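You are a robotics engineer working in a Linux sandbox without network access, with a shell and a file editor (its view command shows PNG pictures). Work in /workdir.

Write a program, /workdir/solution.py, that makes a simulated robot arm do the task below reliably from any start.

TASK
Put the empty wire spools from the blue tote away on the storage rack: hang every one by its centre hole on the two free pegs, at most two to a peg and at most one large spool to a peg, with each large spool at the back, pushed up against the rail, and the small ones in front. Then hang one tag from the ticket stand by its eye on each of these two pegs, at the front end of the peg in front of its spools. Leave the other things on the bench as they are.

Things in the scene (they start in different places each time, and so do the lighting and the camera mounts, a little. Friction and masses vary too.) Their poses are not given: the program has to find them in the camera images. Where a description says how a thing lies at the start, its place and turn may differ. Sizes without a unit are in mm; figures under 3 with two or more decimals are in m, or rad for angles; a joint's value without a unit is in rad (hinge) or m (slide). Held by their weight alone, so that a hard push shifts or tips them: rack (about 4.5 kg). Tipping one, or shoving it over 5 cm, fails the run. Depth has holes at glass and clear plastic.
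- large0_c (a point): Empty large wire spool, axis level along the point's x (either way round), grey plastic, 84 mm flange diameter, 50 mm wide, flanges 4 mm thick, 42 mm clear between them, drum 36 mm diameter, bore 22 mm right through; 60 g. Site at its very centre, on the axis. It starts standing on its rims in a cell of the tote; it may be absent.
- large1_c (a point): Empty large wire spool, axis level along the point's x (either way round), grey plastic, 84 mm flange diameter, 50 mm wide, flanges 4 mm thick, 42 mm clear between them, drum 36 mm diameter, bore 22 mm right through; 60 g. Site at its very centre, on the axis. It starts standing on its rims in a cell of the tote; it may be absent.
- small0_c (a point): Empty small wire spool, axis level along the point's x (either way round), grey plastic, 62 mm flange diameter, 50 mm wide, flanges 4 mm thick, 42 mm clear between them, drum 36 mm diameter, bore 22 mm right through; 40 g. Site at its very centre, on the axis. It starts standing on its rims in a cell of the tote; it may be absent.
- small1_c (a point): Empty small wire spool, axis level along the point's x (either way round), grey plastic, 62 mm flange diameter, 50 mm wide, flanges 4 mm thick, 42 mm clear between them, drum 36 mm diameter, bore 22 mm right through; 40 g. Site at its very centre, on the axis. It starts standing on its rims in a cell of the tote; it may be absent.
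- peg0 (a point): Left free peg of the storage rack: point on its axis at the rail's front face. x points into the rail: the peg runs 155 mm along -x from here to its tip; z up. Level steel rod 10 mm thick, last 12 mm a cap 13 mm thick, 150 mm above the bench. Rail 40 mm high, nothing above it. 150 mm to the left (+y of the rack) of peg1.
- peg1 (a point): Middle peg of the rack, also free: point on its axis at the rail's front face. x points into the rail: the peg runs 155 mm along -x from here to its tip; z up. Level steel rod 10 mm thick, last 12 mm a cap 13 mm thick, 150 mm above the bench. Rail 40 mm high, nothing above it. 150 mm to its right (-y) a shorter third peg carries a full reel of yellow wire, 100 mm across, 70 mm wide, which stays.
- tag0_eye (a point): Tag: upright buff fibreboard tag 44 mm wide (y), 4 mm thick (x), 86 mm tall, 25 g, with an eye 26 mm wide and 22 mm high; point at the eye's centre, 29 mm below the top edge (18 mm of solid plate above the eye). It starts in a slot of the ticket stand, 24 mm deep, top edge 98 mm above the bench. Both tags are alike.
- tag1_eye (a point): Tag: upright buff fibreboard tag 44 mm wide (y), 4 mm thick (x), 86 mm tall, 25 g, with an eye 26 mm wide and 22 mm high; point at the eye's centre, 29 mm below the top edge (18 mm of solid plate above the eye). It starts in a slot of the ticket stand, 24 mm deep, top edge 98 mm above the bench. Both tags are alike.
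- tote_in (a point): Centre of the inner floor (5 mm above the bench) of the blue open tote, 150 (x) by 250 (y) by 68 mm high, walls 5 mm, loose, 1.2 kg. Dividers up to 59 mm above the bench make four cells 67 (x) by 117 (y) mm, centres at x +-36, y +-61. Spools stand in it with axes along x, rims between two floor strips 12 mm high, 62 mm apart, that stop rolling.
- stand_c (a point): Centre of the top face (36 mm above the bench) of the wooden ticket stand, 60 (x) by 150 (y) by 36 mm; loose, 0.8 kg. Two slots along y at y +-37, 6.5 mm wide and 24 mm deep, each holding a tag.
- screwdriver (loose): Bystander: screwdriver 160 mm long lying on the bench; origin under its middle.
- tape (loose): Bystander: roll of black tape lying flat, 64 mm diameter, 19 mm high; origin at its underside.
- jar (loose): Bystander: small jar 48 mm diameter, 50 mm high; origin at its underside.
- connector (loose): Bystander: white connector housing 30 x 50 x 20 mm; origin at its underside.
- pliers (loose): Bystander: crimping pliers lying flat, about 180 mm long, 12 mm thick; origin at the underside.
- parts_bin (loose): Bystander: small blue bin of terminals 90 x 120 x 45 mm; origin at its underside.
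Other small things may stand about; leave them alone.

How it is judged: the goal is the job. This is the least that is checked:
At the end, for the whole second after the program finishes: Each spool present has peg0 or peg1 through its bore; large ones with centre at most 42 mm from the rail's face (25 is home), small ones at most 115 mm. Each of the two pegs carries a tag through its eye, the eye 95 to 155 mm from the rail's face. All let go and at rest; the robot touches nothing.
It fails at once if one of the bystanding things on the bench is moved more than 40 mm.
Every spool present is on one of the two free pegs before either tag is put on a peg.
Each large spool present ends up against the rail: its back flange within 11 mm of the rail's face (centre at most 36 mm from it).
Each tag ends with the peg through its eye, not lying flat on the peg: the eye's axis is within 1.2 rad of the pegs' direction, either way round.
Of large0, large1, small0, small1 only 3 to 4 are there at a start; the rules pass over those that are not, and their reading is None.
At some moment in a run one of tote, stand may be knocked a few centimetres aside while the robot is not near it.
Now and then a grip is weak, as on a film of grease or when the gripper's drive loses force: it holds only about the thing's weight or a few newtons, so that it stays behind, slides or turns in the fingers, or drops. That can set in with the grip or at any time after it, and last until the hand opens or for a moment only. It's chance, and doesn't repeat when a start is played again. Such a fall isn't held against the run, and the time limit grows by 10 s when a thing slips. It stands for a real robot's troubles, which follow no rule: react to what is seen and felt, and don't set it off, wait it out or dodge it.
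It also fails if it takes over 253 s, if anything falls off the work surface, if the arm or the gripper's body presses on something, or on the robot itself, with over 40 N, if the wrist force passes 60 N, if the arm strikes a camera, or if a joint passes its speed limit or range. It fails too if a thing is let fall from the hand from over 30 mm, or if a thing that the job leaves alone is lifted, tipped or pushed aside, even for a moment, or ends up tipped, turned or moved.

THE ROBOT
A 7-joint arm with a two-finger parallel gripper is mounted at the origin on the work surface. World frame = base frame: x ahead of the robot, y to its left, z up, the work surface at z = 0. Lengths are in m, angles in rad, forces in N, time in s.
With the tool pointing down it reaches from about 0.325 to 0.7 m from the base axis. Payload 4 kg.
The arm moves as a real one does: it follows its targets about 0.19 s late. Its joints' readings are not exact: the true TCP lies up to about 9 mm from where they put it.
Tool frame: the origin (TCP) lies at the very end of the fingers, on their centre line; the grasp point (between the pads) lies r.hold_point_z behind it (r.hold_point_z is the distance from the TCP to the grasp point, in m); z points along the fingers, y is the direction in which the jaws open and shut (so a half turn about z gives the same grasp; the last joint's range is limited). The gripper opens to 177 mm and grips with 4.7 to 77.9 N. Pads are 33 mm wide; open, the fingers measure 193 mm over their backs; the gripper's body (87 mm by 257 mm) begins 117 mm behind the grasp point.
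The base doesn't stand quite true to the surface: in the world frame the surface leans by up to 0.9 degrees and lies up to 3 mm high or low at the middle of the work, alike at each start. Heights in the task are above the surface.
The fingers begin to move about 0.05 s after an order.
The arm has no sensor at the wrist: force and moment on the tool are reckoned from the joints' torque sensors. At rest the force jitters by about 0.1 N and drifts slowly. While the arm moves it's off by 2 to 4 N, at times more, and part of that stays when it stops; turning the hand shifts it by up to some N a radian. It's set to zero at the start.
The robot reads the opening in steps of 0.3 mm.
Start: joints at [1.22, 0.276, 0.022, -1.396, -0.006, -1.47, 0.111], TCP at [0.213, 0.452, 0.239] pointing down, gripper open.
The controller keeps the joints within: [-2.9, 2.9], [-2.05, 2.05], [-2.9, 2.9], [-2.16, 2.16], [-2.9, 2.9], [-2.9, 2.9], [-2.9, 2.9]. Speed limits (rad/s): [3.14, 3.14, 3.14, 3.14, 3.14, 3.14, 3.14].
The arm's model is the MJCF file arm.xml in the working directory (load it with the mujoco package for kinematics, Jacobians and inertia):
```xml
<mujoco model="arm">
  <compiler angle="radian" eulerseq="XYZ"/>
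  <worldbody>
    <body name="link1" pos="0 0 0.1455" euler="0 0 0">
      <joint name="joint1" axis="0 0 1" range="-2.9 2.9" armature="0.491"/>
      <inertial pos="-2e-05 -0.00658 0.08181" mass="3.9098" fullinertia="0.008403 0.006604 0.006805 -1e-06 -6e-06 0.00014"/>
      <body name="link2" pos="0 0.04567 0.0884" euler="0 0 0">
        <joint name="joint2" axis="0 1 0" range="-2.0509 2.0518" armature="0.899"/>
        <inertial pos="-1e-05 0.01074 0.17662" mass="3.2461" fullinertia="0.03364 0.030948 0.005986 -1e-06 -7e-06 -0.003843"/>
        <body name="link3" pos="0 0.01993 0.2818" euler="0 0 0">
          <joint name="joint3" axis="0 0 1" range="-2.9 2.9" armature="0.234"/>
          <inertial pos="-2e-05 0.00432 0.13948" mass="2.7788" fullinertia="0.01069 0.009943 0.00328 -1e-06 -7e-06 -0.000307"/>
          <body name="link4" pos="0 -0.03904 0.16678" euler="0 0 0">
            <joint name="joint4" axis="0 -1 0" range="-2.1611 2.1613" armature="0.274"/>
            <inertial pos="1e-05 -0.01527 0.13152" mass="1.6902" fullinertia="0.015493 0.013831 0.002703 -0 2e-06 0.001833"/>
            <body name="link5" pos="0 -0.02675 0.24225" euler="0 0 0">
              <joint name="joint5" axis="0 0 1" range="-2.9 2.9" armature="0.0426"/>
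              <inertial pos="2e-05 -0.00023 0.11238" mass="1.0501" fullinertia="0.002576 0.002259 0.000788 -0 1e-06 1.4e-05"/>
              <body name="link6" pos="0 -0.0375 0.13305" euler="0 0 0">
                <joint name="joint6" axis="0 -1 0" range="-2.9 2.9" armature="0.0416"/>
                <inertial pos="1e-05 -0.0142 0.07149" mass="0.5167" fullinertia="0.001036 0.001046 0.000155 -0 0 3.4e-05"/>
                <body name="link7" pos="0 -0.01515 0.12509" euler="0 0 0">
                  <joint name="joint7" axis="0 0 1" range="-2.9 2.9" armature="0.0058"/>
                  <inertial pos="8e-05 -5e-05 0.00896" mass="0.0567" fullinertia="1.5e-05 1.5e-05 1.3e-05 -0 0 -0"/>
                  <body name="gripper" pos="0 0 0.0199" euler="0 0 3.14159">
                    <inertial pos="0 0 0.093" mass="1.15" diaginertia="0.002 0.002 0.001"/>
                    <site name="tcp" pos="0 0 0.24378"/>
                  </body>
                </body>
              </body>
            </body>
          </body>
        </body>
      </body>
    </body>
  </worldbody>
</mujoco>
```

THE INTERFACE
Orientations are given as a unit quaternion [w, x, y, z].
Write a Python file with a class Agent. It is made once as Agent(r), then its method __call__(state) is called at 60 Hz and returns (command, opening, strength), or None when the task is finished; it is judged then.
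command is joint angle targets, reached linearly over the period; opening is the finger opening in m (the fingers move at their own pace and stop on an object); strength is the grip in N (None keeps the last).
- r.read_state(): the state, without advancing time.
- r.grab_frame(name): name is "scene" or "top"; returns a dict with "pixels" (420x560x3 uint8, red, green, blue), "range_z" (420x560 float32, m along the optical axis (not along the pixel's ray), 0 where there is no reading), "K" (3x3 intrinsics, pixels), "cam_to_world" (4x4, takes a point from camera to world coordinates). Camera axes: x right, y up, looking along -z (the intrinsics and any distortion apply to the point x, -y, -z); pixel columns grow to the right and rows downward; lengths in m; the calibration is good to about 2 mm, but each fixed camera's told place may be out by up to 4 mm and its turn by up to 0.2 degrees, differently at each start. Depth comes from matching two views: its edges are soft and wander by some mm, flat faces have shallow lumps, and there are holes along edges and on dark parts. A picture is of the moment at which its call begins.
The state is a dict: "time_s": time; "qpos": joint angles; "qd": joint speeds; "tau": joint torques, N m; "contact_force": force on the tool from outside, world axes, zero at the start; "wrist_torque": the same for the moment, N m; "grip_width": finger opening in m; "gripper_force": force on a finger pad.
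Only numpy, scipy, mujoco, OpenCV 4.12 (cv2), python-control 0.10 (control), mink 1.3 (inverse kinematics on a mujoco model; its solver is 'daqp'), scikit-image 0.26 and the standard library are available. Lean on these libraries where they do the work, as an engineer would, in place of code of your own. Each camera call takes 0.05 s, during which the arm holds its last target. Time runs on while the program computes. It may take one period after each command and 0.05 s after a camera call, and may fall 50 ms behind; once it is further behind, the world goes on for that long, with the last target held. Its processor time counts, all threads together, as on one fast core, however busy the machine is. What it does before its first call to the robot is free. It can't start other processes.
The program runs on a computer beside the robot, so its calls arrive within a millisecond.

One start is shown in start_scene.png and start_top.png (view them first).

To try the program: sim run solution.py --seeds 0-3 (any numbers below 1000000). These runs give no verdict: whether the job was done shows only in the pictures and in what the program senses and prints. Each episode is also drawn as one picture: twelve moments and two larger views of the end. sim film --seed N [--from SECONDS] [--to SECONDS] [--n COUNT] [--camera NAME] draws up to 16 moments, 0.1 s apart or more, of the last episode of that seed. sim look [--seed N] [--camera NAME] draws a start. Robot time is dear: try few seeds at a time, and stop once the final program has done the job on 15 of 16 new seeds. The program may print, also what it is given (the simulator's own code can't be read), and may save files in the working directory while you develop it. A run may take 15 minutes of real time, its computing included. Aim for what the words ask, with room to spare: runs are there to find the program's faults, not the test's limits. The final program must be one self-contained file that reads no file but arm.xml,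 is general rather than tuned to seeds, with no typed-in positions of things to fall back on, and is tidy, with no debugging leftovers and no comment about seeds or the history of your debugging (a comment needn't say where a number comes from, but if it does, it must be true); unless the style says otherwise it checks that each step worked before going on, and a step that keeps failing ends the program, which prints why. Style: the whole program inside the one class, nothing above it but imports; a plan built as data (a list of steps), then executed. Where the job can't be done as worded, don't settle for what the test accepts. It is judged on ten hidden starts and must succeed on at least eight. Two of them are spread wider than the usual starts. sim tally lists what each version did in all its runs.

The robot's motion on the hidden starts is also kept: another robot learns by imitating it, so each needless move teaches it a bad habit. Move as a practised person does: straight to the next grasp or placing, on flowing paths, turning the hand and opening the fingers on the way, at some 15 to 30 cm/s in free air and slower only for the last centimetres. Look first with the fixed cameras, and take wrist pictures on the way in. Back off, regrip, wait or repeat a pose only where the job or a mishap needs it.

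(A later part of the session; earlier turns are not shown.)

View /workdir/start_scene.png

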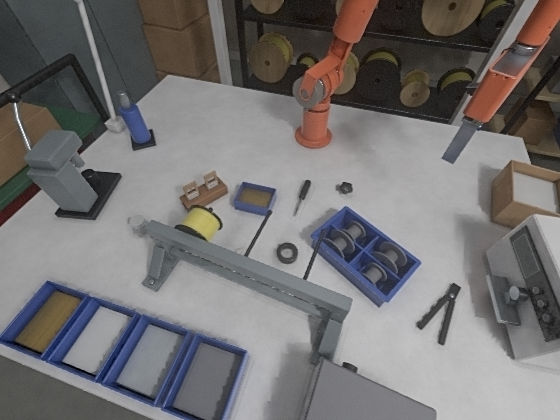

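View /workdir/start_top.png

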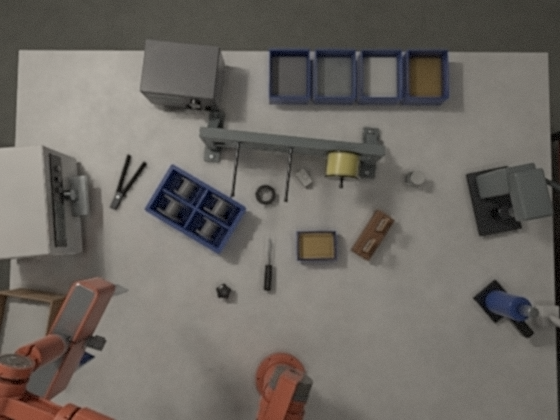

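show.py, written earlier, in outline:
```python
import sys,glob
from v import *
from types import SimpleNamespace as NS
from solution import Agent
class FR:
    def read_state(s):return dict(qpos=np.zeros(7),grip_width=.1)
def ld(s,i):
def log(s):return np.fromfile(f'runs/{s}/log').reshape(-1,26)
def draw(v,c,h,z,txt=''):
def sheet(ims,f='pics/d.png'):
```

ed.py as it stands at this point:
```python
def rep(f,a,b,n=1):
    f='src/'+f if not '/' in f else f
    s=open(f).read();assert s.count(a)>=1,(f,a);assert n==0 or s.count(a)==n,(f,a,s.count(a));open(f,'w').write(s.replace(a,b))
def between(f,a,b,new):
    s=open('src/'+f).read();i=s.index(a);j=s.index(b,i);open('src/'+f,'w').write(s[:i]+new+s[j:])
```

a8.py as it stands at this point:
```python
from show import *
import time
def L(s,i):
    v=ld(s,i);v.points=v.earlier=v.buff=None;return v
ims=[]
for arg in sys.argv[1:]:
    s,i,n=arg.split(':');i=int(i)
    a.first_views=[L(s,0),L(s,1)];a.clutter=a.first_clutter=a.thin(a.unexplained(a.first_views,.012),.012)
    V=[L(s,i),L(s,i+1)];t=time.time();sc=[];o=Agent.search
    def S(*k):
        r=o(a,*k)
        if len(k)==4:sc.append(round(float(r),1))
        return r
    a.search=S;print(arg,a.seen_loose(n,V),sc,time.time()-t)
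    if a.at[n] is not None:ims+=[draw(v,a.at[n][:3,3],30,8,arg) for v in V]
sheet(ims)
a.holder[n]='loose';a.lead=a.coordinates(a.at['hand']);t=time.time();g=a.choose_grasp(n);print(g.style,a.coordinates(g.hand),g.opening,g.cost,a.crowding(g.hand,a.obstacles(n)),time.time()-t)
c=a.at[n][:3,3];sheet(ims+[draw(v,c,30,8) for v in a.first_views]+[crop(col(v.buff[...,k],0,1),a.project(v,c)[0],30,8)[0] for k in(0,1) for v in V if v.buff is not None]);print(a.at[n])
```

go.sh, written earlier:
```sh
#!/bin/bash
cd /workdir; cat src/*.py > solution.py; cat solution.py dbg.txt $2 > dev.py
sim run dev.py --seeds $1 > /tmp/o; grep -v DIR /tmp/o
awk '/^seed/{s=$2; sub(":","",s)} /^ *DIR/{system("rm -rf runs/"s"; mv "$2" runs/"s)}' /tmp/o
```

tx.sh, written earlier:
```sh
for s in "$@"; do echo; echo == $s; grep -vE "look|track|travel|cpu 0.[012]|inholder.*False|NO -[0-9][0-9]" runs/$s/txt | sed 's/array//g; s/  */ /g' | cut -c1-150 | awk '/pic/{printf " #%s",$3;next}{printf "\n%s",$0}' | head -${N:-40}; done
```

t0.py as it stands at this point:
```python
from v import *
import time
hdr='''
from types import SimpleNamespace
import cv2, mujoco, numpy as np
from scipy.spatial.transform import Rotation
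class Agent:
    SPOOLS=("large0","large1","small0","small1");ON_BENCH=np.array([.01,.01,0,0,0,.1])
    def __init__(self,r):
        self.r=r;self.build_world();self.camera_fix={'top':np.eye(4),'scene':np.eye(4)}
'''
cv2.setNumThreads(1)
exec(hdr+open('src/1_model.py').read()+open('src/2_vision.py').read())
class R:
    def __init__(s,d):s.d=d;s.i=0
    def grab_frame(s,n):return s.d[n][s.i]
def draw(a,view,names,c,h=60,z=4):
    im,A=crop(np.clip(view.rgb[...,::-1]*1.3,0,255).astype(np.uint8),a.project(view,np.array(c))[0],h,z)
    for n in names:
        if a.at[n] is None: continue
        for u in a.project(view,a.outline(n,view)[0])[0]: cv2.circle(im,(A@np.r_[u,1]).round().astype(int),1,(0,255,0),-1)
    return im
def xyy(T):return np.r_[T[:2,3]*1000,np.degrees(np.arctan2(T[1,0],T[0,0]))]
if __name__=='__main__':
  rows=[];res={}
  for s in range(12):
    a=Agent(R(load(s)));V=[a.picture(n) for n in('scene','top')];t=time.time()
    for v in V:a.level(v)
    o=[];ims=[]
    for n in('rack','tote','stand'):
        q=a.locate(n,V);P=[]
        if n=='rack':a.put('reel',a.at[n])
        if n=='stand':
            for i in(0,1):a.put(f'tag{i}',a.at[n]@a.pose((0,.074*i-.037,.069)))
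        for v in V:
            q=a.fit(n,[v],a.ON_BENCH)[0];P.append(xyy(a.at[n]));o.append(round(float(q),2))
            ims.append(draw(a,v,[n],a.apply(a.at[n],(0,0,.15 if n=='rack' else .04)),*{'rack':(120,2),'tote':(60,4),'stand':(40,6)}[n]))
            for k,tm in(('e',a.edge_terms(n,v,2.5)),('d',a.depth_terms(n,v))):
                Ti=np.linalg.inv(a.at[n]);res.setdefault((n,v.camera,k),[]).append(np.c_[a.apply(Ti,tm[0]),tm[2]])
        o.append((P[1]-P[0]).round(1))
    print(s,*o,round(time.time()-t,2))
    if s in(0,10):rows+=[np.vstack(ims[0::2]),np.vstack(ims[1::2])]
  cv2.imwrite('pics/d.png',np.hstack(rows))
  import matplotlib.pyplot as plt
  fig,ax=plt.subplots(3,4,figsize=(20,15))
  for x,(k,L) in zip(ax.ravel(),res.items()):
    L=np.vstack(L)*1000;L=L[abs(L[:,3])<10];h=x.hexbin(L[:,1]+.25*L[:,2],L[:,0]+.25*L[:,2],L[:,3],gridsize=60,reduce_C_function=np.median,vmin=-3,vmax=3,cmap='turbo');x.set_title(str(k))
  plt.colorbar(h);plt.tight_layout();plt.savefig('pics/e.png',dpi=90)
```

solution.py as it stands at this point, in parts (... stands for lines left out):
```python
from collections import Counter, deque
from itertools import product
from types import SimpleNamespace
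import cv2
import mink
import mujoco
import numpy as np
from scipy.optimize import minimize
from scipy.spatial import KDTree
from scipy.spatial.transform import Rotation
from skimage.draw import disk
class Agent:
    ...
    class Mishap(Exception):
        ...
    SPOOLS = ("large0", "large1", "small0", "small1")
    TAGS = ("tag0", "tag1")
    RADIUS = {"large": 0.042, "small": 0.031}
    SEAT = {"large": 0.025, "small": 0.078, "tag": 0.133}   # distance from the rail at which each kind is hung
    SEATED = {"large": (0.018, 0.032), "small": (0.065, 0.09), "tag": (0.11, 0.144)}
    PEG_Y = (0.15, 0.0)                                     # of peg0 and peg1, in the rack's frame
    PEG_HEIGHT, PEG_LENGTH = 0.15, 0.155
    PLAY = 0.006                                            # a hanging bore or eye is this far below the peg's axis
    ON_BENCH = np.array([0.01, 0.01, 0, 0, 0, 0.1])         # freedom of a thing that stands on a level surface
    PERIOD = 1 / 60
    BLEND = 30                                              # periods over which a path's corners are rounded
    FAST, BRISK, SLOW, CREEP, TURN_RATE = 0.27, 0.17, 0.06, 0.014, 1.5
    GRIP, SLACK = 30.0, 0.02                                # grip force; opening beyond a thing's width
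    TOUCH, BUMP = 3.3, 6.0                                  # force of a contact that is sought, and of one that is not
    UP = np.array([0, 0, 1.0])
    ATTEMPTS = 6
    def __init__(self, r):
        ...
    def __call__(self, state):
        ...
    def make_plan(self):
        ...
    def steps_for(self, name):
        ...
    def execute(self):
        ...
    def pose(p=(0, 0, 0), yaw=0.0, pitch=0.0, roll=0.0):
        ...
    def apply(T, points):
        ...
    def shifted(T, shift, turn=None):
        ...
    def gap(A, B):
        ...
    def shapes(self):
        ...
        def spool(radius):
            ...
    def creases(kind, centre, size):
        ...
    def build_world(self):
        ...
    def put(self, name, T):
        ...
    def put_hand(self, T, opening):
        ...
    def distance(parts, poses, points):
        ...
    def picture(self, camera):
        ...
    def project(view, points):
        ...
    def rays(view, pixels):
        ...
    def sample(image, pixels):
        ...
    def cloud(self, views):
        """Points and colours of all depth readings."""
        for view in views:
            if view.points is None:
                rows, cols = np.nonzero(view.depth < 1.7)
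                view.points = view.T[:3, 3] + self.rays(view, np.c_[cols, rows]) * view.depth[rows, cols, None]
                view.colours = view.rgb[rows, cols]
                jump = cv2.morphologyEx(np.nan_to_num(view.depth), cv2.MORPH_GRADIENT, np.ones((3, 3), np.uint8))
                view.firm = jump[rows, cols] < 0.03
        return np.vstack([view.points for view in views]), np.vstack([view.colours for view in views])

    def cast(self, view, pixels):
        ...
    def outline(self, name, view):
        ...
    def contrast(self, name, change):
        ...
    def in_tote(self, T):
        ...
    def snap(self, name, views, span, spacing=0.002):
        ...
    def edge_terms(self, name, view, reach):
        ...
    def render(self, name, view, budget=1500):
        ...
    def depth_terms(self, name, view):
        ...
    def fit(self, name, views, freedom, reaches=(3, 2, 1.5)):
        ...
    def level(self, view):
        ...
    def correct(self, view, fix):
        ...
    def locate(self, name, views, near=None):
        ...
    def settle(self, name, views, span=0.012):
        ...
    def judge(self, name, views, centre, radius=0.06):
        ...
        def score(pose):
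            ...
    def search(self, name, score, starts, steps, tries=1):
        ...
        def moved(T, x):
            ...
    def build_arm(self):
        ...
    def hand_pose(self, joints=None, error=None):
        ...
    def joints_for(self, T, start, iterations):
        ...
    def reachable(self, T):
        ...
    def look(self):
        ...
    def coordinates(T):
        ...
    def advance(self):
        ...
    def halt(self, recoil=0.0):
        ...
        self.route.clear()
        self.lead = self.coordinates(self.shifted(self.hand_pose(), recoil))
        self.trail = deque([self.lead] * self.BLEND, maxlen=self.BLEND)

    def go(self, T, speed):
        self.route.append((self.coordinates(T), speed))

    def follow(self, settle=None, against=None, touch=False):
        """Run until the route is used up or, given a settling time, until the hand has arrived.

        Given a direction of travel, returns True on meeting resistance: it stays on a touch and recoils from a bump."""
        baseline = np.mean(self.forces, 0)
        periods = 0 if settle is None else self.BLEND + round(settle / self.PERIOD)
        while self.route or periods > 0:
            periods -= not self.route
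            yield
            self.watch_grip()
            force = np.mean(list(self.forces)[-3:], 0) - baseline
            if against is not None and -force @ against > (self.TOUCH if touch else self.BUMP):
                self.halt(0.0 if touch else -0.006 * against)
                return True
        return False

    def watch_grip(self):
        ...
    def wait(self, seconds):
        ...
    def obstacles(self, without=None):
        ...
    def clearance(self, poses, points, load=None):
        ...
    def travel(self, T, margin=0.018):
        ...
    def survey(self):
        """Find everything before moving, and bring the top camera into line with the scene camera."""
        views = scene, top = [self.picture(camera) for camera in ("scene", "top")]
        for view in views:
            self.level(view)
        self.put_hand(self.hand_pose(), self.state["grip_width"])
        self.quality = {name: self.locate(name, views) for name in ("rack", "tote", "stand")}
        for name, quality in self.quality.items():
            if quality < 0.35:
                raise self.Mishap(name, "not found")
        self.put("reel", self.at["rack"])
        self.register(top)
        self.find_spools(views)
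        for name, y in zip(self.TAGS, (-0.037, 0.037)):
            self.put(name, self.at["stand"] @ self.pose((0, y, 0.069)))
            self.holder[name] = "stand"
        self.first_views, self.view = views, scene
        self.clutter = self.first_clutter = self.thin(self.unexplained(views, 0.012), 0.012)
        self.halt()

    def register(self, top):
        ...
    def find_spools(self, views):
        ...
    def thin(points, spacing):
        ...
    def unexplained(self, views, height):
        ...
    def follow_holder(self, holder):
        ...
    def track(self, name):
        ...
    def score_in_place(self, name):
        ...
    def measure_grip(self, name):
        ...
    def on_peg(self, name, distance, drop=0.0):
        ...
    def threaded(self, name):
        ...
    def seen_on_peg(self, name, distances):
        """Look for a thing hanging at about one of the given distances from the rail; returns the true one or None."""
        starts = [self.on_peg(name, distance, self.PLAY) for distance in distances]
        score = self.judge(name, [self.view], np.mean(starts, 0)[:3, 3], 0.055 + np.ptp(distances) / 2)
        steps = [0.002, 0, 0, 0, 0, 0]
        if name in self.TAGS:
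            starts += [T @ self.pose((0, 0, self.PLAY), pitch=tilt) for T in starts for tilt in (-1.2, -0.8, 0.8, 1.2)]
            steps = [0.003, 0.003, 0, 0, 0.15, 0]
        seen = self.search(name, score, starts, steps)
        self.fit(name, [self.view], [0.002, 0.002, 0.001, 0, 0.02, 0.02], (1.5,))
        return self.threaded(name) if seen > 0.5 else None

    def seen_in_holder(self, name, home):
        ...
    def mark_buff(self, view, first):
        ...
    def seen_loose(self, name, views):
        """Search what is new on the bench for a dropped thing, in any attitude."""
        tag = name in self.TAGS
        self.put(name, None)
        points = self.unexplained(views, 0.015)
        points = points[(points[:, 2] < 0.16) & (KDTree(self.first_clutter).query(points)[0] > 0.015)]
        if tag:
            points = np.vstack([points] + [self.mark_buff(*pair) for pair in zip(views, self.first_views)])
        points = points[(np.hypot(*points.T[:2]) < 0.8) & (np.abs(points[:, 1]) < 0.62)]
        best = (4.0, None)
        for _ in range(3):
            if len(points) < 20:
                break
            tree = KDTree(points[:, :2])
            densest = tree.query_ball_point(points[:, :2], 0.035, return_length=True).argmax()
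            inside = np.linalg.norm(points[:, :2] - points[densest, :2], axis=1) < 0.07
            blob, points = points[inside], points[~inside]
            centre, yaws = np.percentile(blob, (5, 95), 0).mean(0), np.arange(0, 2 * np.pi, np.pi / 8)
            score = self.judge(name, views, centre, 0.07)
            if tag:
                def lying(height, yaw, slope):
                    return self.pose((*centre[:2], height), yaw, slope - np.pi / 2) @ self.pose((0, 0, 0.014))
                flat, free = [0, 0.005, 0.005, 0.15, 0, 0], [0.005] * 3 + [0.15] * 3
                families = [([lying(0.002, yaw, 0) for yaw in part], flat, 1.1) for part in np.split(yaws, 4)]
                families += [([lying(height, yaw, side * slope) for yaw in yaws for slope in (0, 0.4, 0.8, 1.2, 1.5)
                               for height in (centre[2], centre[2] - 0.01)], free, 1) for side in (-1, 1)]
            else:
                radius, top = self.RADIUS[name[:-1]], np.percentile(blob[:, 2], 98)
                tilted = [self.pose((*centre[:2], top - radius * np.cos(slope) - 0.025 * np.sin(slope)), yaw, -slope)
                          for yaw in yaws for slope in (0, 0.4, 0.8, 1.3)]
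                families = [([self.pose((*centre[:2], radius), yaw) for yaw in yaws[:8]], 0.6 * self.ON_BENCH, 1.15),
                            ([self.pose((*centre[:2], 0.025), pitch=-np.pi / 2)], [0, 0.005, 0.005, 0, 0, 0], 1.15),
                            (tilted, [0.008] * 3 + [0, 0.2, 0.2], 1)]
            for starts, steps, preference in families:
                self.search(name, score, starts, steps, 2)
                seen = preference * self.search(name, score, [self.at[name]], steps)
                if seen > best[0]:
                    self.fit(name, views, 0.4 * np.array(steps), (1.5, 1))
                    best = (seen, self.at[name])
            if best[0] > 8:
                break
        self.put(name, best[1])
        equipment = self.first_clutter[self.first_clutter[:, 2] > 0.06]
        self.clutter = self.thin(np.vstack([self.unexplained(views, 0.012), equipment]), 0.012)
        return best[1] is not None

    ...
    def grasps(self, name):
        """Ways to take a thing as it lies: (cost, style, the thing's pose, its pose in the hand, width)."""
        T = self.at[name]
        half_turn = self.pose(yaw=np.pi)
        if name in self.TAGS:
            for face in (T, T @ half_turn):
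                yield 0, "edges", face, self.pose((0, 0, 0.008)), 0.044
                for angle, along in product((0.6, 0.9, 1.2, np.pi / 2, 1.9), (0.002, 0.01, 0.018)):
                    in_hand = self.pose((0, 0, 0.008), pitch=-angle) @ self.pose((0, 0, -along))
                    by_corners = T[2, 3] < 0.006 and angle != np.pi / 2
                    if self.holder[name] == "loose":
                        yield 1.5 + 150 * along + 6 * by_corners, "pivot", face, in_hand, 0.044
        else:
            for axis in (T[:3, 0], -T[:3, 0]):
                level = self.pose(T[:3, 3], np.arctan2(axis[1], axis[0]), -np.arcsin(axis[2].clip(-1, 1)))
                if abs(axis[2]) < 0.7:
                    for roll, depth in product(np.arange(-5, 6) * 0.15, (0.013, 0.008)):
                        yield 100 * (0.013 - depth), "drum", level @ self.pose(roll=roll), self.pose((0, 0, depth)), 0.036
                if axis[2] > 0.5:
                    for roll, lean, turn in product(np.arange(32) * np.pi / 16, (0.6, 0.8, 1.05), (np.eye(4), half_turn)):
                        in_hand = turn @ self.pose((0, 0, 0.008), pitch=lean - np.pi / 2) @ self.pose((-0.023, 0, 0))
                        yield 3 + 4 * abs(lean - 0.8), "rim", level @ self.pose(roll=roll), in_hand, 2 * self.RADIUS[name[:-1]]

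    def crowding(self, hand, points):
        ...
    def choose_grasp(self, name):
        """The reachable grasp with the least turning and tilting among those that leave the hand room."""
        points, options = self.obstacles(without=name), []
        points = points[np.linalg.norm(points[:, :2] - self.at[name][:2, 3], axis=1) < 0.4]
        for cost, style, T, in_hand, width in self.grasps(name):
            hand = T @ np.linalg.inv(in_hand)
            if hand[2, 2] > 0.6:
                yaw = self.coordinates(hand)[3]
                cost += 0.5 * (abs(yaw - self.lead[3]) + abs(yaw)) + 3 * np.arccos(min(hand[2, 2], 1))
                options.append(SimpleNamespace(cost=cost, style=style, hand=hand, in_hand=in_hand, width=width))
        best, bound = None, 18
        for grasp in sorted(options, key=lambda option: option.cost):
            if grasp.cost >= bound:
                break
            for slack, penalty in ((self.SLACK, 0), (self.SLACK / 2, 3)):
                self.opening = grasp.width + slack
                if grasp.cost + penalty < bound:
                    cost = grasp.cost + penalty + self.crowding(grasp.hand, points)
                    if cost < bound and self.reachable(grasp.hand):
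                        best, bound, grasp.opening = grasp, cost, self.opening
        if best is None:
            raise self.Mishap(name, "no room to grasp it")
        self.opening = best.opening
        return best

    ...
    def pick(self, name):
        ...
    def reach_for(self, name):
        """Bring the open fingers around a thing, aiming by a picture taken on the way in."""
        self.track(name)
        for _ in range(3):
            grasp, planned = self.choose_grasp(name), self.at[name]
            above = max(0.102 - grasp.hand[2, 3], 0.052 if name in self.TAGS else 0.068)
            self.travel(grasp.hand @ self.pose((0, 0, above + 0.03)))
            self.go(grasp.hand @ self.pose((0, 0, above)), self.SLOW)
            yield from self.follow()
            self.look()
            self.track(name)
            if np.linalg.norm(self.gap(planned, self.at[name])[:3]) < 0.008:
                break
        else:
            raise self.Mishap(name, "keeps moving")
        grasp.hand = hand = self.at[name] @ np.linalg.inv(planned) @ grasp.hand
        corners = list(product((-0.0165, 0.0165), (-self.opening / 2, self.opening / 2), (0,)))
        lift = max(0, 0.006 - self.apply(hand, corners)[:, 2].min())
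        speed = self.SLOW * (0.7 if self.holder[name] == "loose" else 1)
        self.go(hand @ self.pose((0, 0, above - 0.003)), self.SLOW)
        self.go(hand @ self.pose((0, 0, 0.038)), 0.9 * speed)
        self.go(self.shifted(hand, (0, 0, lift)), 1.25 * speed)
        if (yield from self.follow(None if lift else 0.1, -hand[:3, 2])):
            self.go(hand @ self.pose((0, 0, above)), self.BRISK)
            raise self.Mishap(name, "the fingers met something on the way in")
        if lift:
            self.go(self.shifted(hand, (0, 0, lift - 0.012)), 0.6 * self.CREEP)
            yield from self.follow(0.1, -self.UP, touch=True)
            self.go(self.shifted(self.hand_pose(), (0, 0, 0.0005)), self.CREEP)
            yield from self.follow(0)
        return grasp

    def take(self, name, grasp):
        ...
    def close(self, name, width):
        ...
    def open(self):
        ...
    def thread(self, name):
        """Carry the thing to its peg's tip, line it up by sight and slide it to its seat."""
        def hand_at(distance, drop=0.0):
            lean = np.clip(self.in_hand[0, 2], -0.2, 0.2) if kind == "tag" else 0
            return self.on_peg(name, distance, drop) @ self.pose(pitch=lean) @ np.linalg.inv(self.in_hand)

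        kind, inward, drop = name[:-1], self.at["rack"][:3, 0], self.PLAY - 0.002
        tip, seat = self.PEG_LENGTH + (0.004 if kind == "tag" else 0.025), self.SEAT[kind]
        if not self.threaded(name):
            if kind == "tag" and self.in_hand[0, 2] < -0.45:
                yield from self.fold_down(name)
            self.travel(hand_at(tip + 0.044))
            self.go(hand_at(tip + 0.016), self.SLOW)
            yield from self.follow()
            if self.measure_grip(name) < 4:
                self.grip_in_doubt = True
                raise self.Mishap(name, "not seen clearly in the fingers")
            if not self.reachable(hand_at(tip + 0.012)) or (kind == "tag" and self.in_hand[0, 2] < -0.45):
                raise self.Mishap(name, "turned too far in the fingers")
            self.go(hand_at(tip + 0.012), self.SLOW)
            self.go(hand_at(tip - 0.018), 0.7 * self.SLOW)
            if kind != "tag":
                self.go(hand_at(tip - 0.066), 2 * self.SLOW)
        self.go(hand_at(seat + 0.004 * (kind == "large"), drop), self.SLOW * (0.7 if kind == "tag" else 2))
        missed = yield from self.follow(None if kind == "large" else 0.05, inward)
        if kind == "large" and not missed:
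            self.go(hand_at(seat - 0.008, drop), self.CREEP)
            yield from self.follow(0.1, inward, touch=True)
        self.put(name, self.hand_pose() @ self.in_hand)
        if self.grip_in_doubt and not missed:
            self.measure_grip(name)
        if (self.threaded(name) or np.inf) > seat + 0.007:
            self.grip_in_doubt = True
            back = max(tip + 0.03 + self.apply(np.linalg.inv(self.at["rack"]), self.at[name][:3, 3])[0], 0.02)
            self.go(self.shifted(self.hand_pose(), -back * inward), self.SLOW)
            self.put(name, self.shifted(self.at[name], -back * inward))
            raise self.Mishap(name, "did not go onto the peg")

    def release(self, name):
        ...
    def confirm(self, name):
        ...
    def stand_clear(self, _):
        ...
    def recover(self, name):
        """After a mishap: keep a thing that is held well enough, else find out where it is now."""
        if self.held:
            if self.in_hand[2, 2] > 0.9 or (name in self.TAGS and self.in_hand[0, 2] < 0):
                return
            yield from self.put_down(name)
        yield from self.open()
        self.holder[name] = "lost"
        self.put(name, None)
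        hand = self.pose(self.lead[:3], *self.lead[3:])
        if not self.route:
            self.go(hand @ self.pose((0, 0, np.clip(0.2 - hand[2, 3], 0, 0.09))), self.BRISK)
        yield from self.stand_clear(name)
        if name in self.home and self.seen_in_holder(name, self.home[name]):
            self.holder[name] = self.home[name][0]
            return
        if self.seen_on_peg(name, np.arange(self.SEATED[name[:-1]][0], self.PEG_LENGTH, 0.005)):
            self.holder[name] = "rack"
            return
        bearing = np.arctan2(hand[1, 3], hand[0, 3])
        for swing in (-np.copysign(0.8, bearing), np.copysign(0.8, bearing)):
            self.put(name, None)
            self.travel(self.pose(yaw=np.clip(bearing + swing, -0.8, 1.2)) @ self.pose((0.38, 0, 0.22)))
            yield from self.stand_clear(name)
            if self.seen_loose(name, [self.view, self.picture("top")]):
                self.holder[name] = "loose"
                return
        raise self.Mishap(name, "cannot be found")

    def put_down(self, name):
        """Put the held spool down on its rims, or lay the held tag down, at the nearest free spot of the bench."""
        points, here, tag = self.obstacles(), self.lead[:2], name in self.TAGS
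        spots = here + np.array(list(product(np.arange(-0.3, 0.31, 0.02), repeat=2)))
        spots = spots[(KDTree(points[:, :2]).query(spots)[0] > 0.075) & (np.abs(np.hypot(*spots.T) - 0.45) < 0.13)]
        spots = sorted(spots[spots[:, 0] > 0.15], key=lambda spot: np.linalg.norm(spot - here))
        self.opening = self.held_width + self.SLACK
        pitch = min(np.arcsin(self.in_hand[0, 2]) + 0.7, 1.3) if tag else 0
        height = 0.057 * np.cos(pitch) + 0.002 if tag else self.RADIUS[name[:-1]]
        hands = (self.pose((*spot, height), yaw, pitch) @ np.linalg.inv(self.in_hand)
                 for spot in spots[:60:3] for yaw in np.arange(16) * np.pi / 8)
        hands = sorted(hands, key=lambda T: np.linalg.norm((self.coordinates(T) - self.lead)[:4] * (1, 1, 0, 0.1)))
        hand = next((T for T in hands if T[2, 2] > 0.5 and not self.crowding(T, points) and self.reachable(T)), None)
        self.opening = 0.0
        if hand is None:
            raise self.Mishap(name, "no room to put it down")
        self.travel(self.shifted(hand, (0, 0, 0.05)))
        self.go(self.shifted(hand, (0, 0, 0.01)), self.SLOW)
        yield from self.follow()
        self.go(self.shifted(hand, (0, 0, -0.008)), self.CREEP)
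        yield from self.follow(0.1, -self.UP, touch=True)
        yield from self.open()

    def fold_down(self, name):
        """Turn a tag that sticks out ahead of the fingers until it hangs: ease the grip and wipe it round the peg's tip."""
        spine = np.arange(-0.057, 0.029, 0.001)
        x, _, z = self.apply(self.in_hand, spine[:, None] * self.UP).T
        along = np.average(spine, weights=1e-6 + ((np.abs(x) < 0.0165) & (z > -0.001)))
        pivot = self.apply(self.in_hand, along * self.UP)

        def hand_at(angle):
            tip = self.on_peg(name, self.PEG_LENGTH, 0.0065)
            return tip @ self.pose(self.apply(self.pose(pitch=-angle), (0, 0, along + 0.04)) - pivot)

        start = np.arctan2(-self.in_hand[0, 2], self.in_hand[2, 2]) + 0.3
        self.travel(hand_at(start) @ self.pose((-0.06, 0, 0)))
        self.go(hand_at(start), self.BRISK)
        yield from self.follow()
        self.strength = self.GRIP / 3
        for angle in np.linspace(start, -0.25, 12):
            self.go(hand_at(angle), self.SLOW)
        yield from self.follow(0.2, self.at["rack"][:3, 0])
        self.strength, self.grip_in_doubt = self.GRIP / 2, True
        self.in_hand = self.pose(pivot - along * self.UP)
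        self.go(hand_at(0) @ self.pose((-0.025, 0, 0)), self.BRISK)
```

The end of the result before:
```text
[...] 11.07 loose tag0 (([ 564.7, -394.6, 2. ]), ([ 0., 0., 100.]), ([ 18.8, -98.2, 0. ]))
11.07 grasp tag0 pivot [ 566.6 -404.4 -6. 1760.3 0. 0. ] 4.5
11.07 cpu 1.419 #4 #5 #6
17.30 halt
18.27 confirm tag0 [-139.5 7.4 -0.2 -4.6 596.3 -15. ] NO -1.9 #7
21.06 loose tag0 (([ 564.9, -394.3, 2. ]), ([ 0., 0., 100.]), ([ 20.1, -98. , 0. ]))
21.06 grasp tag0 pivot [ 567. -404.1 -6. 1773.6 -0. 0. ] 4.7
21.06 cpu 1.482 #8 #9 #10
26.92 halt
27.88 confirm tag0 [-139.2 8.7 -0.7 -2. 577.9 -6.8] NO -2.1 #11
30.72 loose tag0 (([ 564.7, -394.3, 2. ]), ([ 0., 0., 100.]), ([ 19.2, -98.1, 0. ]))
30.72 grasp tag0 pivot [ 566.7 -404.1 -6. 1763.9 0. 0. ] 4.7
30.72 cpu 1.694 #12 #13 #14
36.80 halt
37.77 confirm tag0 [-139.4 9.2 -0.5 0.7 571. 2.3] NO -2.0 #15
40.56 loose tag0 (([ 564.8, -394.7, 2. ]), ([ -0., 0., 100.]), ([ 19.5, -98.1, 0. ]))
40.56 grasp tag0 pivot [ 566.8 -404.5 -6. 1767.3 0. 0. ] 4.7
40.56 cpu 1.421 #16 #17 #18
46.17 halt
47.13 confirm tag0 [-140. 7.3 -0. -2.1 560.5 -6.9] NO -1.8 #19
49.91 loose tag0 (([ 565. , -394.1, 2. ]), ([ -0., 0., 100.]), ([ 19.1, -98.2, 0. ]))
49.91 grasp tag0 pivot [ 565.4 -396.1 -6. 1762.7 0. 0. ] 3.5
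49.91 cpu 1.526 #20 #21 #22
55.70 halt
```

```bash
cd /workdir; python - <<'E'
from show import *
ims=[draw(ld(s,i),c,60,4) for s,i,c in((1,9,(.47,.02,0)),(2,5,(.47,-.06,0)),(3,5,(.48,-.03,0)),(5,5,(.56,-.39,0)))];sheet(ims)
for s,t0,t1,k in((1,21.9,24.1,8),(3,20.6,22.5,8),(4,20.2,23.1,8),(5,17.2,17.5,2)):
  L=log(s);i,j=np.searchsorted(L[:,0],(t0,t1));print(s,np.c_[L[:,0],L[:,1:5]*1000,L[:,7:10],L[:,10]*1000,L[:,11]][i:j:k].round(1))
E
for s in 1 2 3 5; do rm -rf keep/t$s; cp -r runs/$s keep/t$s; ln -sfn ../keep/t$s runs/t$s; done
```

View /workdir/pics/d.png

```text
1 [[ 21.9 459.7 -67.6 135.4 131.2  -3.8   0.3  -0.   43.5  10. ]
 [ 22.  465.5 -67.7 139.8 127.8  -3.9  -0.   -1.1  43.5  10. ]
 [ 22.2 466.1 -67.4 145.6 117.5  -3.8  -0.4  -4.1  43.5  10. ]
 [ 22.3 467.6 -66.8 152.3 120.6  -4.6  -0.5  -1.9  43.2  10. ]
 [ 22.4 471.4 -66.2 160.  122.9  -4.8  -0.2  -0.9  43.   10. ]
 [ 22.6 476.1 -65.6 168.2 124.4  -4.7   0.8   0.2  42.7  10. ]
 [ 22.7 481.4 -64.9 174.1 126.   -4.5   1.   -0.7  42.7  10. ]
 [ 22.8 487.5 -64.1 178.5 125.8  -4.    0.3  -0.   42.7  10. ]
 [ 23.  494.3 -63.3 181.7 125.6  -4.6   0.7   0.2  42.7  10. ]
 [ 23.1 501.7 -62.4 183.7 125.5  -5.2   1.1   0.7  42.7  10. ]
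 [ 23.2 509.2 -61.5 184.4 125.4  -4.3   0.6   0.   42.4  10. ]
 [ 23.4 515.  -60.7 184.2 125.4  -4.7  -0.2   0.4  42.4   9.9]
 [ 23.5 517.9 -60.3 184.  125.5  -4.9   0.4   0.5  42.4   9.9]
 [ 23.6 519.  -60.2 184.  125.4  -4.9   0.6   0.5  42.4   9.9]
 [ 23.8 519.3 -60.2 184.  125.4  -4.9   0.6   0.4  41.8  14.8]
 [ 23.9 519.4 -60.1 184.  125.6  -3.8   0.2  -0.4  41.3  18.3]
 [ 24.  518.6 -59.7 183.6 126.4  -2.    0.5  -0.3  14.    0. ]]
3 [[  20.6  442.1   73.5  126.2 -315.9   -0.    -3.2   -0.5   41.8   15.2]
 [  20.7  439.6   90.5  137.8 -145.9   -1.2   -2.4   -0.6   41.8   15.2]
 [  20.9  445.5  103.4  144.7  -33.8   -0.2   -0.7   -1.3   42.1   10.2]
 [  21.   460.9  109.   147.6   11.5    0.7   -0.9   -2.1   42.4   10.2]
 [  21.1  478.7  110.5  149.7   22.5    1.6   -0.9   -2.1   42.4   10.2]
 [  21.3  488.8  110.4  153.9   23.9   -0.2   -2.1   -1.2   42.4   10.2]
 [  21.4  494.   110.3  159.8   23.7    0.9   -2.8   -1.4   42.4   10.2]
 [  21.5  497.9  110.2  166.1   23.4    0.6   -2.    -1.9   42.1   10.1]
 [  21.7  501.7  110.1  172.3   23.1   -0.2   -2.2   -1.9   42.1    9.9]
 [  21.8  507.   110.2  178.    22.8    0.4   -1.7   -0.8   42.1   10.1]
 [  21.9  513.5  110.4  182.9   22.7   -0.3   -1.9   -0.9   41.8   10. ]
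 [  22.1  520.6  110.7  186.8   22.7   -0.5   -1.5   -2.1   41.8    9.9]
 [  22.2  528.   110.9  189.6   22.7   -0.8   -2.1   -1.2   41.8    9.9]
 [  22.3  535.8  111.1  191.2   22.8   -0.6   -1.3   -0.3   41.6    9.8]
 [  22.5  544.2  111.7  191.7   23.    -0.5   -1.4   -0.9   13.4    0. ]]
4 [[  20.2  405.4  -75.2  124.4 -209.1   -0.1    4.     0.7   43.5   10. ]
 [  20.3  420.1  -72.4  129.2 -127.6    1.6    4.5   -0.1   43.5   10. ]
 [  20.5  438.2  -73.6  130.9 -102.4    1.8    5.7    0.3   43.5   10. ]
 [  20.6  452.7  -74.6  133.6  -96.7    1.8    4.2   -0.3   43.5   10. ]
 [  20.7  458.   -74.7  139.   -97.8    0.7    4.6   -0.5   43.5   10. ]
 [  20.9  458.7  -74.6  145.  -101.4    0.9    3.9   -3.    43.5   10. ]
 [  21.   459.9  -74.6  152.  -101.7   -1.6    5.    -1.5   43.2   10. ]
 [  21.1  463.9  -74.8  159.8 -102.    -1.9    4.8   -0.3   43.    10. ]
 [  21.3  468.8  -75.2  168.4 -102.5   -0.8    4.2    0.2   42.7   10. ]
 [  21.4  474.3  -75.8  174.3 -102.4   -0.3    4.5   -0.6   42.7   10. ]
 [  21.5  480.5  -76.5  178.4 -102.4   -0.7    5.1   -0.4   42.7   10. ]
 [  21.7  487.4  -77.2  181.4 -102.4   -0.1    5.7    0.7   42.7   10. ]
 [  21.8  494.9  -78.   183.2 -102.4   -0.     5.     1.1   42.7   10. ]
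 [  21.9  502.3  -78.7  183.6 -102.2   -0.5    4.4    0.8   42.7   10. ]
 [  22.1  507.8  -79.3  183.4 -102.2    0.4    5.4    0.4   42.4    9.9]
 [  22.2  510.4  -79.6  183.2 -102.2   -0.2    5.1    0.8   42.4    9.9]
 [  22.3  511.3  -79.7  183.2 -102.1   -0.1    5.5    0.7   42.4    9.9]
 [  22.5  511.5  -79.7  183.2 -102.1   -0.2    5.5    0.8   41.8   14.8]
 [  22.6  511.5  -79.7  183.3 -102.2   -0.2    5.4    0.8   41.8   14.8]
 [  22.7  508.1  -79.3  182.6 -101.8    2.1    5.1    0.2   41.8   15. ]
 [  22.9  496.7  -78.7  181.3 -102.6    2.1    3.3   -0.    41.8   15.1]
 [  23.   479.6  -77.1  173.6 -102.9    1.2    4.6    0.5   41.8   15.1]]
5 [[  17.2  566.6 -404.4   53.7 1760.3   -1.1   -1.1    0.9   63.9    0. ]
 [  17.2  566.6 -404.4   52.5 1760.3   -0.8   -1.1    0.4   63.9    0. ]
 [  17.3  566.6 -404.4   51.3 1760.3   -1.1   -0.6    5.5   63.9    3.8]
 [  17.3  566.4 -404.4   51.2 1760.2   -1.4   -0.4    7.7   63.9    3.5]
 [  17.3  566.2 -404.5   50.9 1760.1   -2.6    0.7   12.6   63.9    6.4]
 [  17.4  566.4 -404.6   50.8 1760.1   -2.8    1.4   13.3   63.9    6.5]
 [  17.4  566.4 -404.6   50.9 1760.2   -2.1    0.6   12.8   63.9    6.4]
 [  17.4  566.2 -404.4   50.9 1760.2   -1.8   -0.4   10.5   63.9    5.1]
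 [  17.5  566.1 -404.4   51.1 1760.1   -1.5   -0.6    7.1   63.9    3.6]]
```

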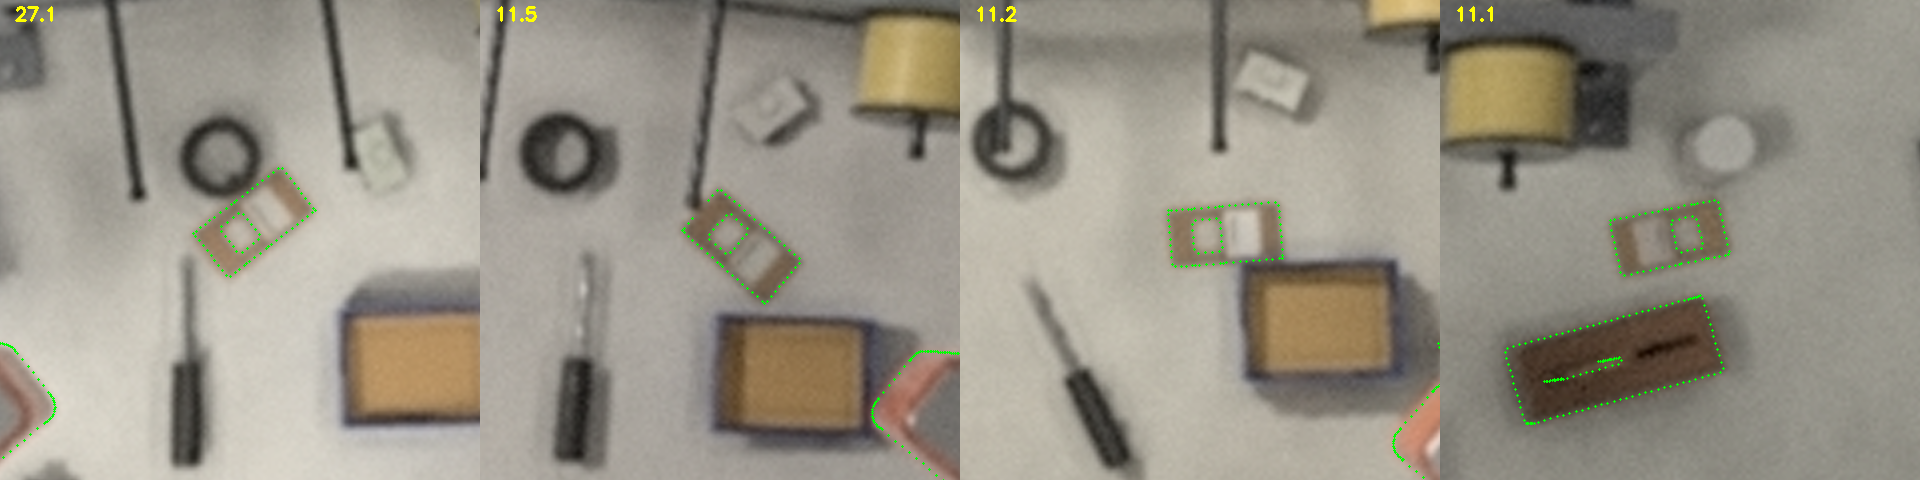

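```bash
cd /workdir; python - <<'E'
from ed import *
f='5_act.py'
between(f,"                for angle, along in product(","        else:\n            for axis",'''                for lean, along in product(np.arange(-4, 5) * 0.25, (-0.028, -0.018, -0.042)):
                    in_hand = self.pose((0, 0, 0.008), pitch=np.pi / 2 + lean) @ self.pose((0, 0, -along))
                    if self.holder[name] == "loose":
                        yield 1.5 + 100 * abs(along + 0.028), "label", face, in_hand, 0.044
''')
rep(f,'"pivot"','"label"');rep(f,"if hand[2, 2] > 0.6:","if hand[2, 2] > 0.5:")
s=open('src/'+f).read();s=s[:s.index("    def fold_down")]+'''    def pivot(self):
        """Where along the held tag, measured from its eye, the pads have it."""
        spine = np.arange(-0.057, 0.029, 0.001)
        x, _, z = self.apply(self.in_hand, spine[:, None] * self.UP).T
        return np.average(spine, weights=1e-6 + ((np.abs(x) < 0.0165) & (z > -0.001)))

    def needs_righting(self):
        return self.held in self.TAGS and self.in_hand[0, 2] > 0.45 and self.pivot() < -0.002

    def right_tag(self, name):
        """Turn upright a tag whose top sticks out ahead of the fingers: ease the grip and push the top on the peg's tip."""
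        along = self.pivot()
        pivot = self.apply(self.in_hand, along * self.UP)

        def hand_at(angle, gap=0.0):
            contact = pivot + self.apply(self.pose(pitch=angle), (0.002 + gap, 0, 0.019 - along))
            return self.on_peg(name, self.PEG_LENGTH, -0.0065) @ self.pose(-contact)

        start = min(np.arctan2(self.in_hand[0, 2], self.in_hand[2, 2]), np.pi / 2)
        self.travel(hand_at(start, 0.05))
        self.go(hand_at(start, 0.01), self.SLOW)
        yield from self.follow()
        self.strength = self.GRIP / 4
        for angle in np.linspace(start, -0.1, 12):
            self.go(hand_at(angle), 0.7 * self.SLOW)
        yield from self.follow(0.1, self.at["rack"][:3, 0], limit=2 * self.BUMP)
        self.strength, self.grip_in_doubt = self.GRIP, True
        self.in_hand = self.pose(pivot, pitch=0.2) @ self.pose(-along * self.UP)
        self.go(hand_at(0, 0.03), self.BRISK)
'''
open('src/'+f,'w').write(s)
rep(f,'''            if kind == "tag" and self.in_hand[0, 2] < -0.45:
                yield from self.fold_down(name)''','''            if self.needs_righting():
                yield from self.right_tag(name)''')
rep(f,''' or (kind == "tag" and self.in_hand[0, 2] < -0.45):''',''' or self.in_hand[2, 2] < 0.8 or self.needs_righting():''')
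rep(f,"self.in_hand[2, 2] > 0.9 or (name in self.TAGS and self.in_hand[0, 2] < 0):","self.in_hand[2, 2] > 0.89 or self.needs_righting():")
rep(f,"min(np.arcsin(self.in_hand[0, 2]) + 0.7, 1.3) if tag else 0","np.copysign(1.2, self.in_hand[0, 2]) if tag else 0")
rep(f,"touch=True","self.TOUCH",0);rep(f,"limit=2 * self.BUMP","2 * self.BUMP")
f='3_motion.py'
rep(f,"touch=False","limit=BUMP");rep(f,"> (self.TOUCH if touch else self.BUMP):","> limit:");rep(f,"0.0 if touch else","0.0 if limit == self.TOUCH else")
between('2_vision.py',"                jump = cv2","        return np.vstack([view.points",'''                nearest = cv2.erode(np.nan_to_num(view.depth, nan=9), np.ones((3, 3)))
                view.firm = (view.depth - nearest)[rows, cols] < 0.02
''')
rep('4_task.py',"self.pose((0, 0, self.PLAY), pitch=tilt) for T in starts for tilt in (-1.2, -0.8, 0.8, 1.2)]","self.pose((0, 0, 0.009 * abs(tilt)), pitch=tilt)\n                       for T in starts for tilt in (-2.2, -1.9, -1.6, -1.2, -0.8, 0.8, 1.2, 1.6)]")
rep('4_task.py',"self.thin(self.unexplained(views, 0.012), 0.012)","self.thin(self.unexplained(views, 0.012), 0.012)")
rep('4_task.py',"self.thin(np.vstack([self.unexplained(views, 0.012), equipment]), 0.012)","np.vstack([self.thin(points[points[:, 2] < 0.07], 0.005), equipment])")
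rep('4_task.py',"        equipment = self.first_clutter[self.first_clutter[:, 2] > 0.06]","        points, equipment = self.unexplained(views, 0.012), self.first_clutter[self.first_clutter[:, 2] > 0.06]")
E
cat src/*.py > solution.py; python -m pyflakes solution.py; python - <<'E'
from show import *
a.peg={'tag0':0}
for i in(19,20):
    v=ld('flat',i);v.earlier=v.buff=None;print(a.seen_on_peg('tag0',.133+np.array([-.004,0,.004])),a.gap(a.on_peg('tag0',0),a.at['tag0']))
E
sed -i '$d' a8.py; for k in t1:8:tag1 t2:4:tag0 t3:4:tag0 t5:4:tag0 k1:15:tag1 k6:12:tag1; do python a8.py $k 2>&1| tail -1; done
```

```bash
cd /workdir; ./go.sh 1-5 dropt.txt | grep -v drawn; N=20 bash tx.sh 1 2 3 4 5
```

```text
None [-0.1272  0.0052  0.0103 -0.1156 -1.933  -0.0004]
None [-0.128   0.0048  0.0105 -0.1096 -1.9177 -0.004 ]
solution.Agent.Mishap: ('tag1', 'no room to grasp it')
solution.Agent.Mishap: ('tag0', 'no room to grasp it')
solution.Agent.Mishap: ('tag0', 'no room to grasp it')
label [ 0.556  -0.3495 -0.005  -1.3782  0.5    -0.    ] 0.064 6.03902140630031 0 0.06860756874084473
label [ 0.3992 -0.2247  0.0026  1.9791  0.048  -0.1146] 0.064 4.553945319072728 0 0.020924091339111328
label [ 0.3516 -0.1634  0.0122  1.3973 -0.0744  0.006 ] 0.064 2.737902028608996 0 0.011970043182373047
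```

```text
seed 1: ran (30.37 s, 2.44 s of it while the program computed)
  peaks (forces smoothed over 0.04 s; joint_speed as a share of its limit): {'wrist_N': 43.59, 'joint_speed': 0.49}
  printed:
    7.7 s: tag1: slipped out of the fingers; trying again
    19.3 s: tag1: the grip went slack; gripping again
    All spools and both tags are seen hanging on their pegs.
seed 2: ran (37.17 s, 5.87 s of it while the program computed)
  peaks (forces smoothed over 0.04 s; joint_speed as a share of its limit): {'wrist_N': 5.96, 'joint_speed': 0.52}
  printed:
    7.9 s: tag0: slipped out of the fingers; trying again
    11.2 s: tag0: no room to grasp it; trying again
    15.7 s: tag0: no room to grasp it; trying again
    All spools and both tags are seen hanging on their pegs.
seed 3: ran (33.71 s, 10.56 s of it while the program computed)
  peaks (forces smoothed over 0.04 s; joint_speed as a share of its limit): {'wrist_N': 2.92, 'joint_speed': 0.39}
  printed:
    7.8 s: tag0: slipped out of the fingers; trying again
    11.3 s: tag0: no room to grasp it; trying again
    15.8 s: tag0: no room to grasp it; trying again
    20.5 s: tag0: no room to grasp it; trying again
    25.0 s: tag0: no room to grasp it; trying again
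    Giving up after 6 attempts: tag0: no room to grasp it
seed 4: ran (32.32 s, 9.65 s of it while the program computed)
  peaks (forces smoothed over 0.04 s; joint_speed as a share of its limit): {'wrist_N': 2.86, 'joint_speed': 0.29}
  printed:
    7.3 s: tag1: slipped out of the fingers; trying again
    10.6 s: tag1: no room to grasp it; trying again
    15.2 s: tag1: no room to grasp it; trying again
    20.0 s: tag1: no room to grasp it; trying again
    24.5 s: tag1: no room to grasp it; trying again
    Giving up after 6 attempts: tag1: no room to grasp it
seed 5: ran (29.05 s, 2.1 s of it while the program computed)
  peaks (forces smoothed over 0.04 s; joint_speed as a share of its limit): {'wrist_N': 7.38, 'joint_speed': 0.58}
  printed:
    7.6 s: tag0: slipped out of the fingers; trying again
    All spools and both tags are seen hanging on their pegs.
5 run

== 1

0.00 halt
0.00 grasp tag1 edges [ 363. -385.4 61. 1229.9 0. 0. ] 0.7
0.00 cpu 1.031 #0 #1 #2
7.53 DROPPED tag1
8.97 confirm tag1 [-148.9 3.5 0.3 -1.3 681.6 -3.7] NO -1.7 #3
11.06 loose tag1 (([ 454.5, -227.3, 2. ]), ([ -0., -0., 100.]), ([76.8, 64.1, 0. ]))
11.06 grasp tag1 label [ 433. -245.2 -6. 695.2 0. -0. ] 1.9
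11.06 cpu 1.457 #4 #5 #6
18.23 halt
19.27 halt
25.78 grip tag1 12.5 [ 5.9 0. 28.4 0. 200. 0. ] -> [ -4.8 0. -5.6 0. -417.2 0. ] #7
27.81 confirm tag1 [-139. -0.1 -5.5 0.6 170.6 8. ] ok 5.8 #8 #9
== 2

0.00 halt
0.00 grasp tag0 edges [ 381.2 -362.4 61. 453. 0. 0. ] 0.6
0.00 cpu 0.923 #0 #1 #2
7.69 DROPPED tag0
9.14 confirm tag0 [-147.6 1. -1.1 -0.9 647.8 -2.8] NO -2.1 #3
11.18 loose tag0 (([453.8, -30.5, 2. ]), ([ -0., -0., 100.]), ([18.4, 98.3, 0. ]))
11.18 cpu 1.557 #4 #5
13.78 confirm tag0 [-150.3 3.4 1.1 -0.3 640.8 -1. ] NO -2.3 #6
15.72 loose tag0 (([454. , -30.5, 2. ]), ([ -0., -0., 100.]), ([18.4, 98.3, 0. ]))
15.72 cpu 1.699 #7 #8
18.48 confirm tag0 [-151. 3. 1.8 -0.2 641.8 -0.5] NO -2.3 #9
20.41 loose tag0 (([454. , -30.9, 2. ]), ([ -0., -0., 100.]), ([18.6, 98.3, 0. ]))
20.41 grasp tag0 label [ 449.9 -52.3 -5. 1383.7 500. -0. ] 5.7
20.41 cpu 1.607 #10 #11 #12
27.38 halt
32.59 grip tag0 11.4 [ 16.9 0. 8.4 0. 200. 0. ] -> [ -3.7 0. 0. 0. -199.4 0. ] #13
34.65 confirm tag0 [-133.2 0.4 -6.3 0. -9.9 -4. ] ok 7.5 #14 #15
== 3

0.00 halt
0.00 grasp tag0 edges [ 482.2 -299.4 61. 1023.7 0. 0. ] 0.6
0.00 cpu 1.038 #0 #1 #2
7.67 DROPPED tag0
9.14 confirm tag0 [-146.7 1.8 -2.1 0.4 622.6 1.3] NO -1.9 #3
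11.27 loose tag0 (([488.7, -36.4, 2. ]), ([ -0., -0., 100.]), ([-11.8, 99.3, 0. ]))
11.27 cpu 1.566 #4 #5
13.85 confirm tag0 [-144.1 1.7 0.6 1.9 618.5 5.9] NO -1.9 #6
15.78 loose tag0 (([488.9, -36.4, 2. ]), ([ 0., -0., 100.]), ([-11.8, 99.3, 0. ]))
15.78 cpu 1.707 #7 #8
18.53 confirm tag0 [-142. 0.3 -2.3 0.6 614.8 1.8] NO -2.1 #9
20.49 loose tag0 (([488.8, -36.4, 2. ]), ([ -0., -0., 100.]), ([-11.8, 99.3, 0. ]))
20.49 cpu 1.577 #10 #11
23.07 confirm tag0 [-142.7 3.4 -1. -0.8 629.4 -2.4] NO -1.8 #12
25.01 loose tag0 (([488.7, -36.4, 2. ]), ([ 0., -0., 100.]), ([-12.1, 99.3, 0. ]))
25.01 cpu 2.22 #13 #14
28.07 confirm tag0 [-144.9 4.4 1.1 0.3 625.6 1. ] NO -1.8 #15
30.06 loose tag0 (([488.8, -36.4, 2. ]), ([ -0., -0., 100.]), ([-12. , 99.3, 0. ]))
30.06 cpu 2.7 #16 #17
== 4

0.00 halt
0.00 grasp tag1 edges [ 360.9 -302.8 61. -621.8 0. 0. ] 1.2
0.00 cpu 1.256 #0 #1 #2
7.15 DROPPED tag1
8.58 confirm tag1 [-139.9 1.2 0.7 0.1 618.2 0.4] NO -3.4 #3
10.63 loose tag1 (([ 325.3, -197.9, 34.8]), ([ 55.5, -23.6, 79.8]), ([-72.9, 32.4, 60.3]))
10.63 cpu 1.601 #4 #5
13.27 confirm tag1 [-140.2 0.4 0.9 0.7 614.3 2.3] NO -3.4 #6
15.18 loose tag1 (([ 325. , -197.9, 34.5]), ([ 54. , -21.6, 81.4]), ([-74.9, 31.7, 58.1]))
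15.18 cpu 1.789 #7 #8
18.05 confirm tag1 [-142.3 1.4 -1.9 0.7 617.7 2.1] NO -3.6 #9
19.97 loose tag1 (([ 325.3, -197.9, 34.7]), ([ 55.2, -23.5, 80. ]), ([-73.1, 32.4, 60. ]))
19.97 cpu 1.526 #10 #11
22.53 confirm tag1 [-147.4 0.9 -1.5 0. 618.8 0.1] NO -3.4 #12
24.46 loose tag1 (([ 324.7, -198. , 34. ]), ([ 52.1, -19.1, 83.2]), ([-77.2, 30.9, 55.5]))
24.46 cpu 2.146 #13 #14
27.61 confirm tag1 [-140.1 0.8 1. 0.7 619.4 2.1] NO -3.5 #15
29.57 loose tag1 (([ 325.1, -197.9, 34.6]), ([ 55.2, -22.6, 80.3]), ([-73.4, 32.4, 59.6]))
29.57 cpu 2.277 #16 #17
== 5

0.00 halt
0.00 grasp tag0 edges [ 474.5 -365.4 61. 250.3 0. 0. ] 0.6
0.00 cpu 1.045 #0 #1 #2
7.45 DROPPED tag0
8.87 confirm tag0 [-138.3 4.3 -0.2 -2.5 595.6 -8.3] NO -1.9 #3
11.04 loose tag0 (([ 498.3, -133.6, 2. ]), ([ -0., -0., 100.]), ([-8.9, 99.6, 0. ]))
11.04 grasp tag0 label [ 502.2 -177.4 -5.8 1659.5 250. -0. ] 5.0
11.04 cpu 2.198 #4 #5 #6
18.07 halt
24.48 grip tag0 13.5 [ 17.7 0. 33.2 0. 200. 0. ] -> [ -8.9 0. 0. 0. -473.1 0. ] #7
26.53 confirm tag0 [-137.5 -0.3 -6.3 0.4 149.1 5.2] ok 4.8 #8 #9
```

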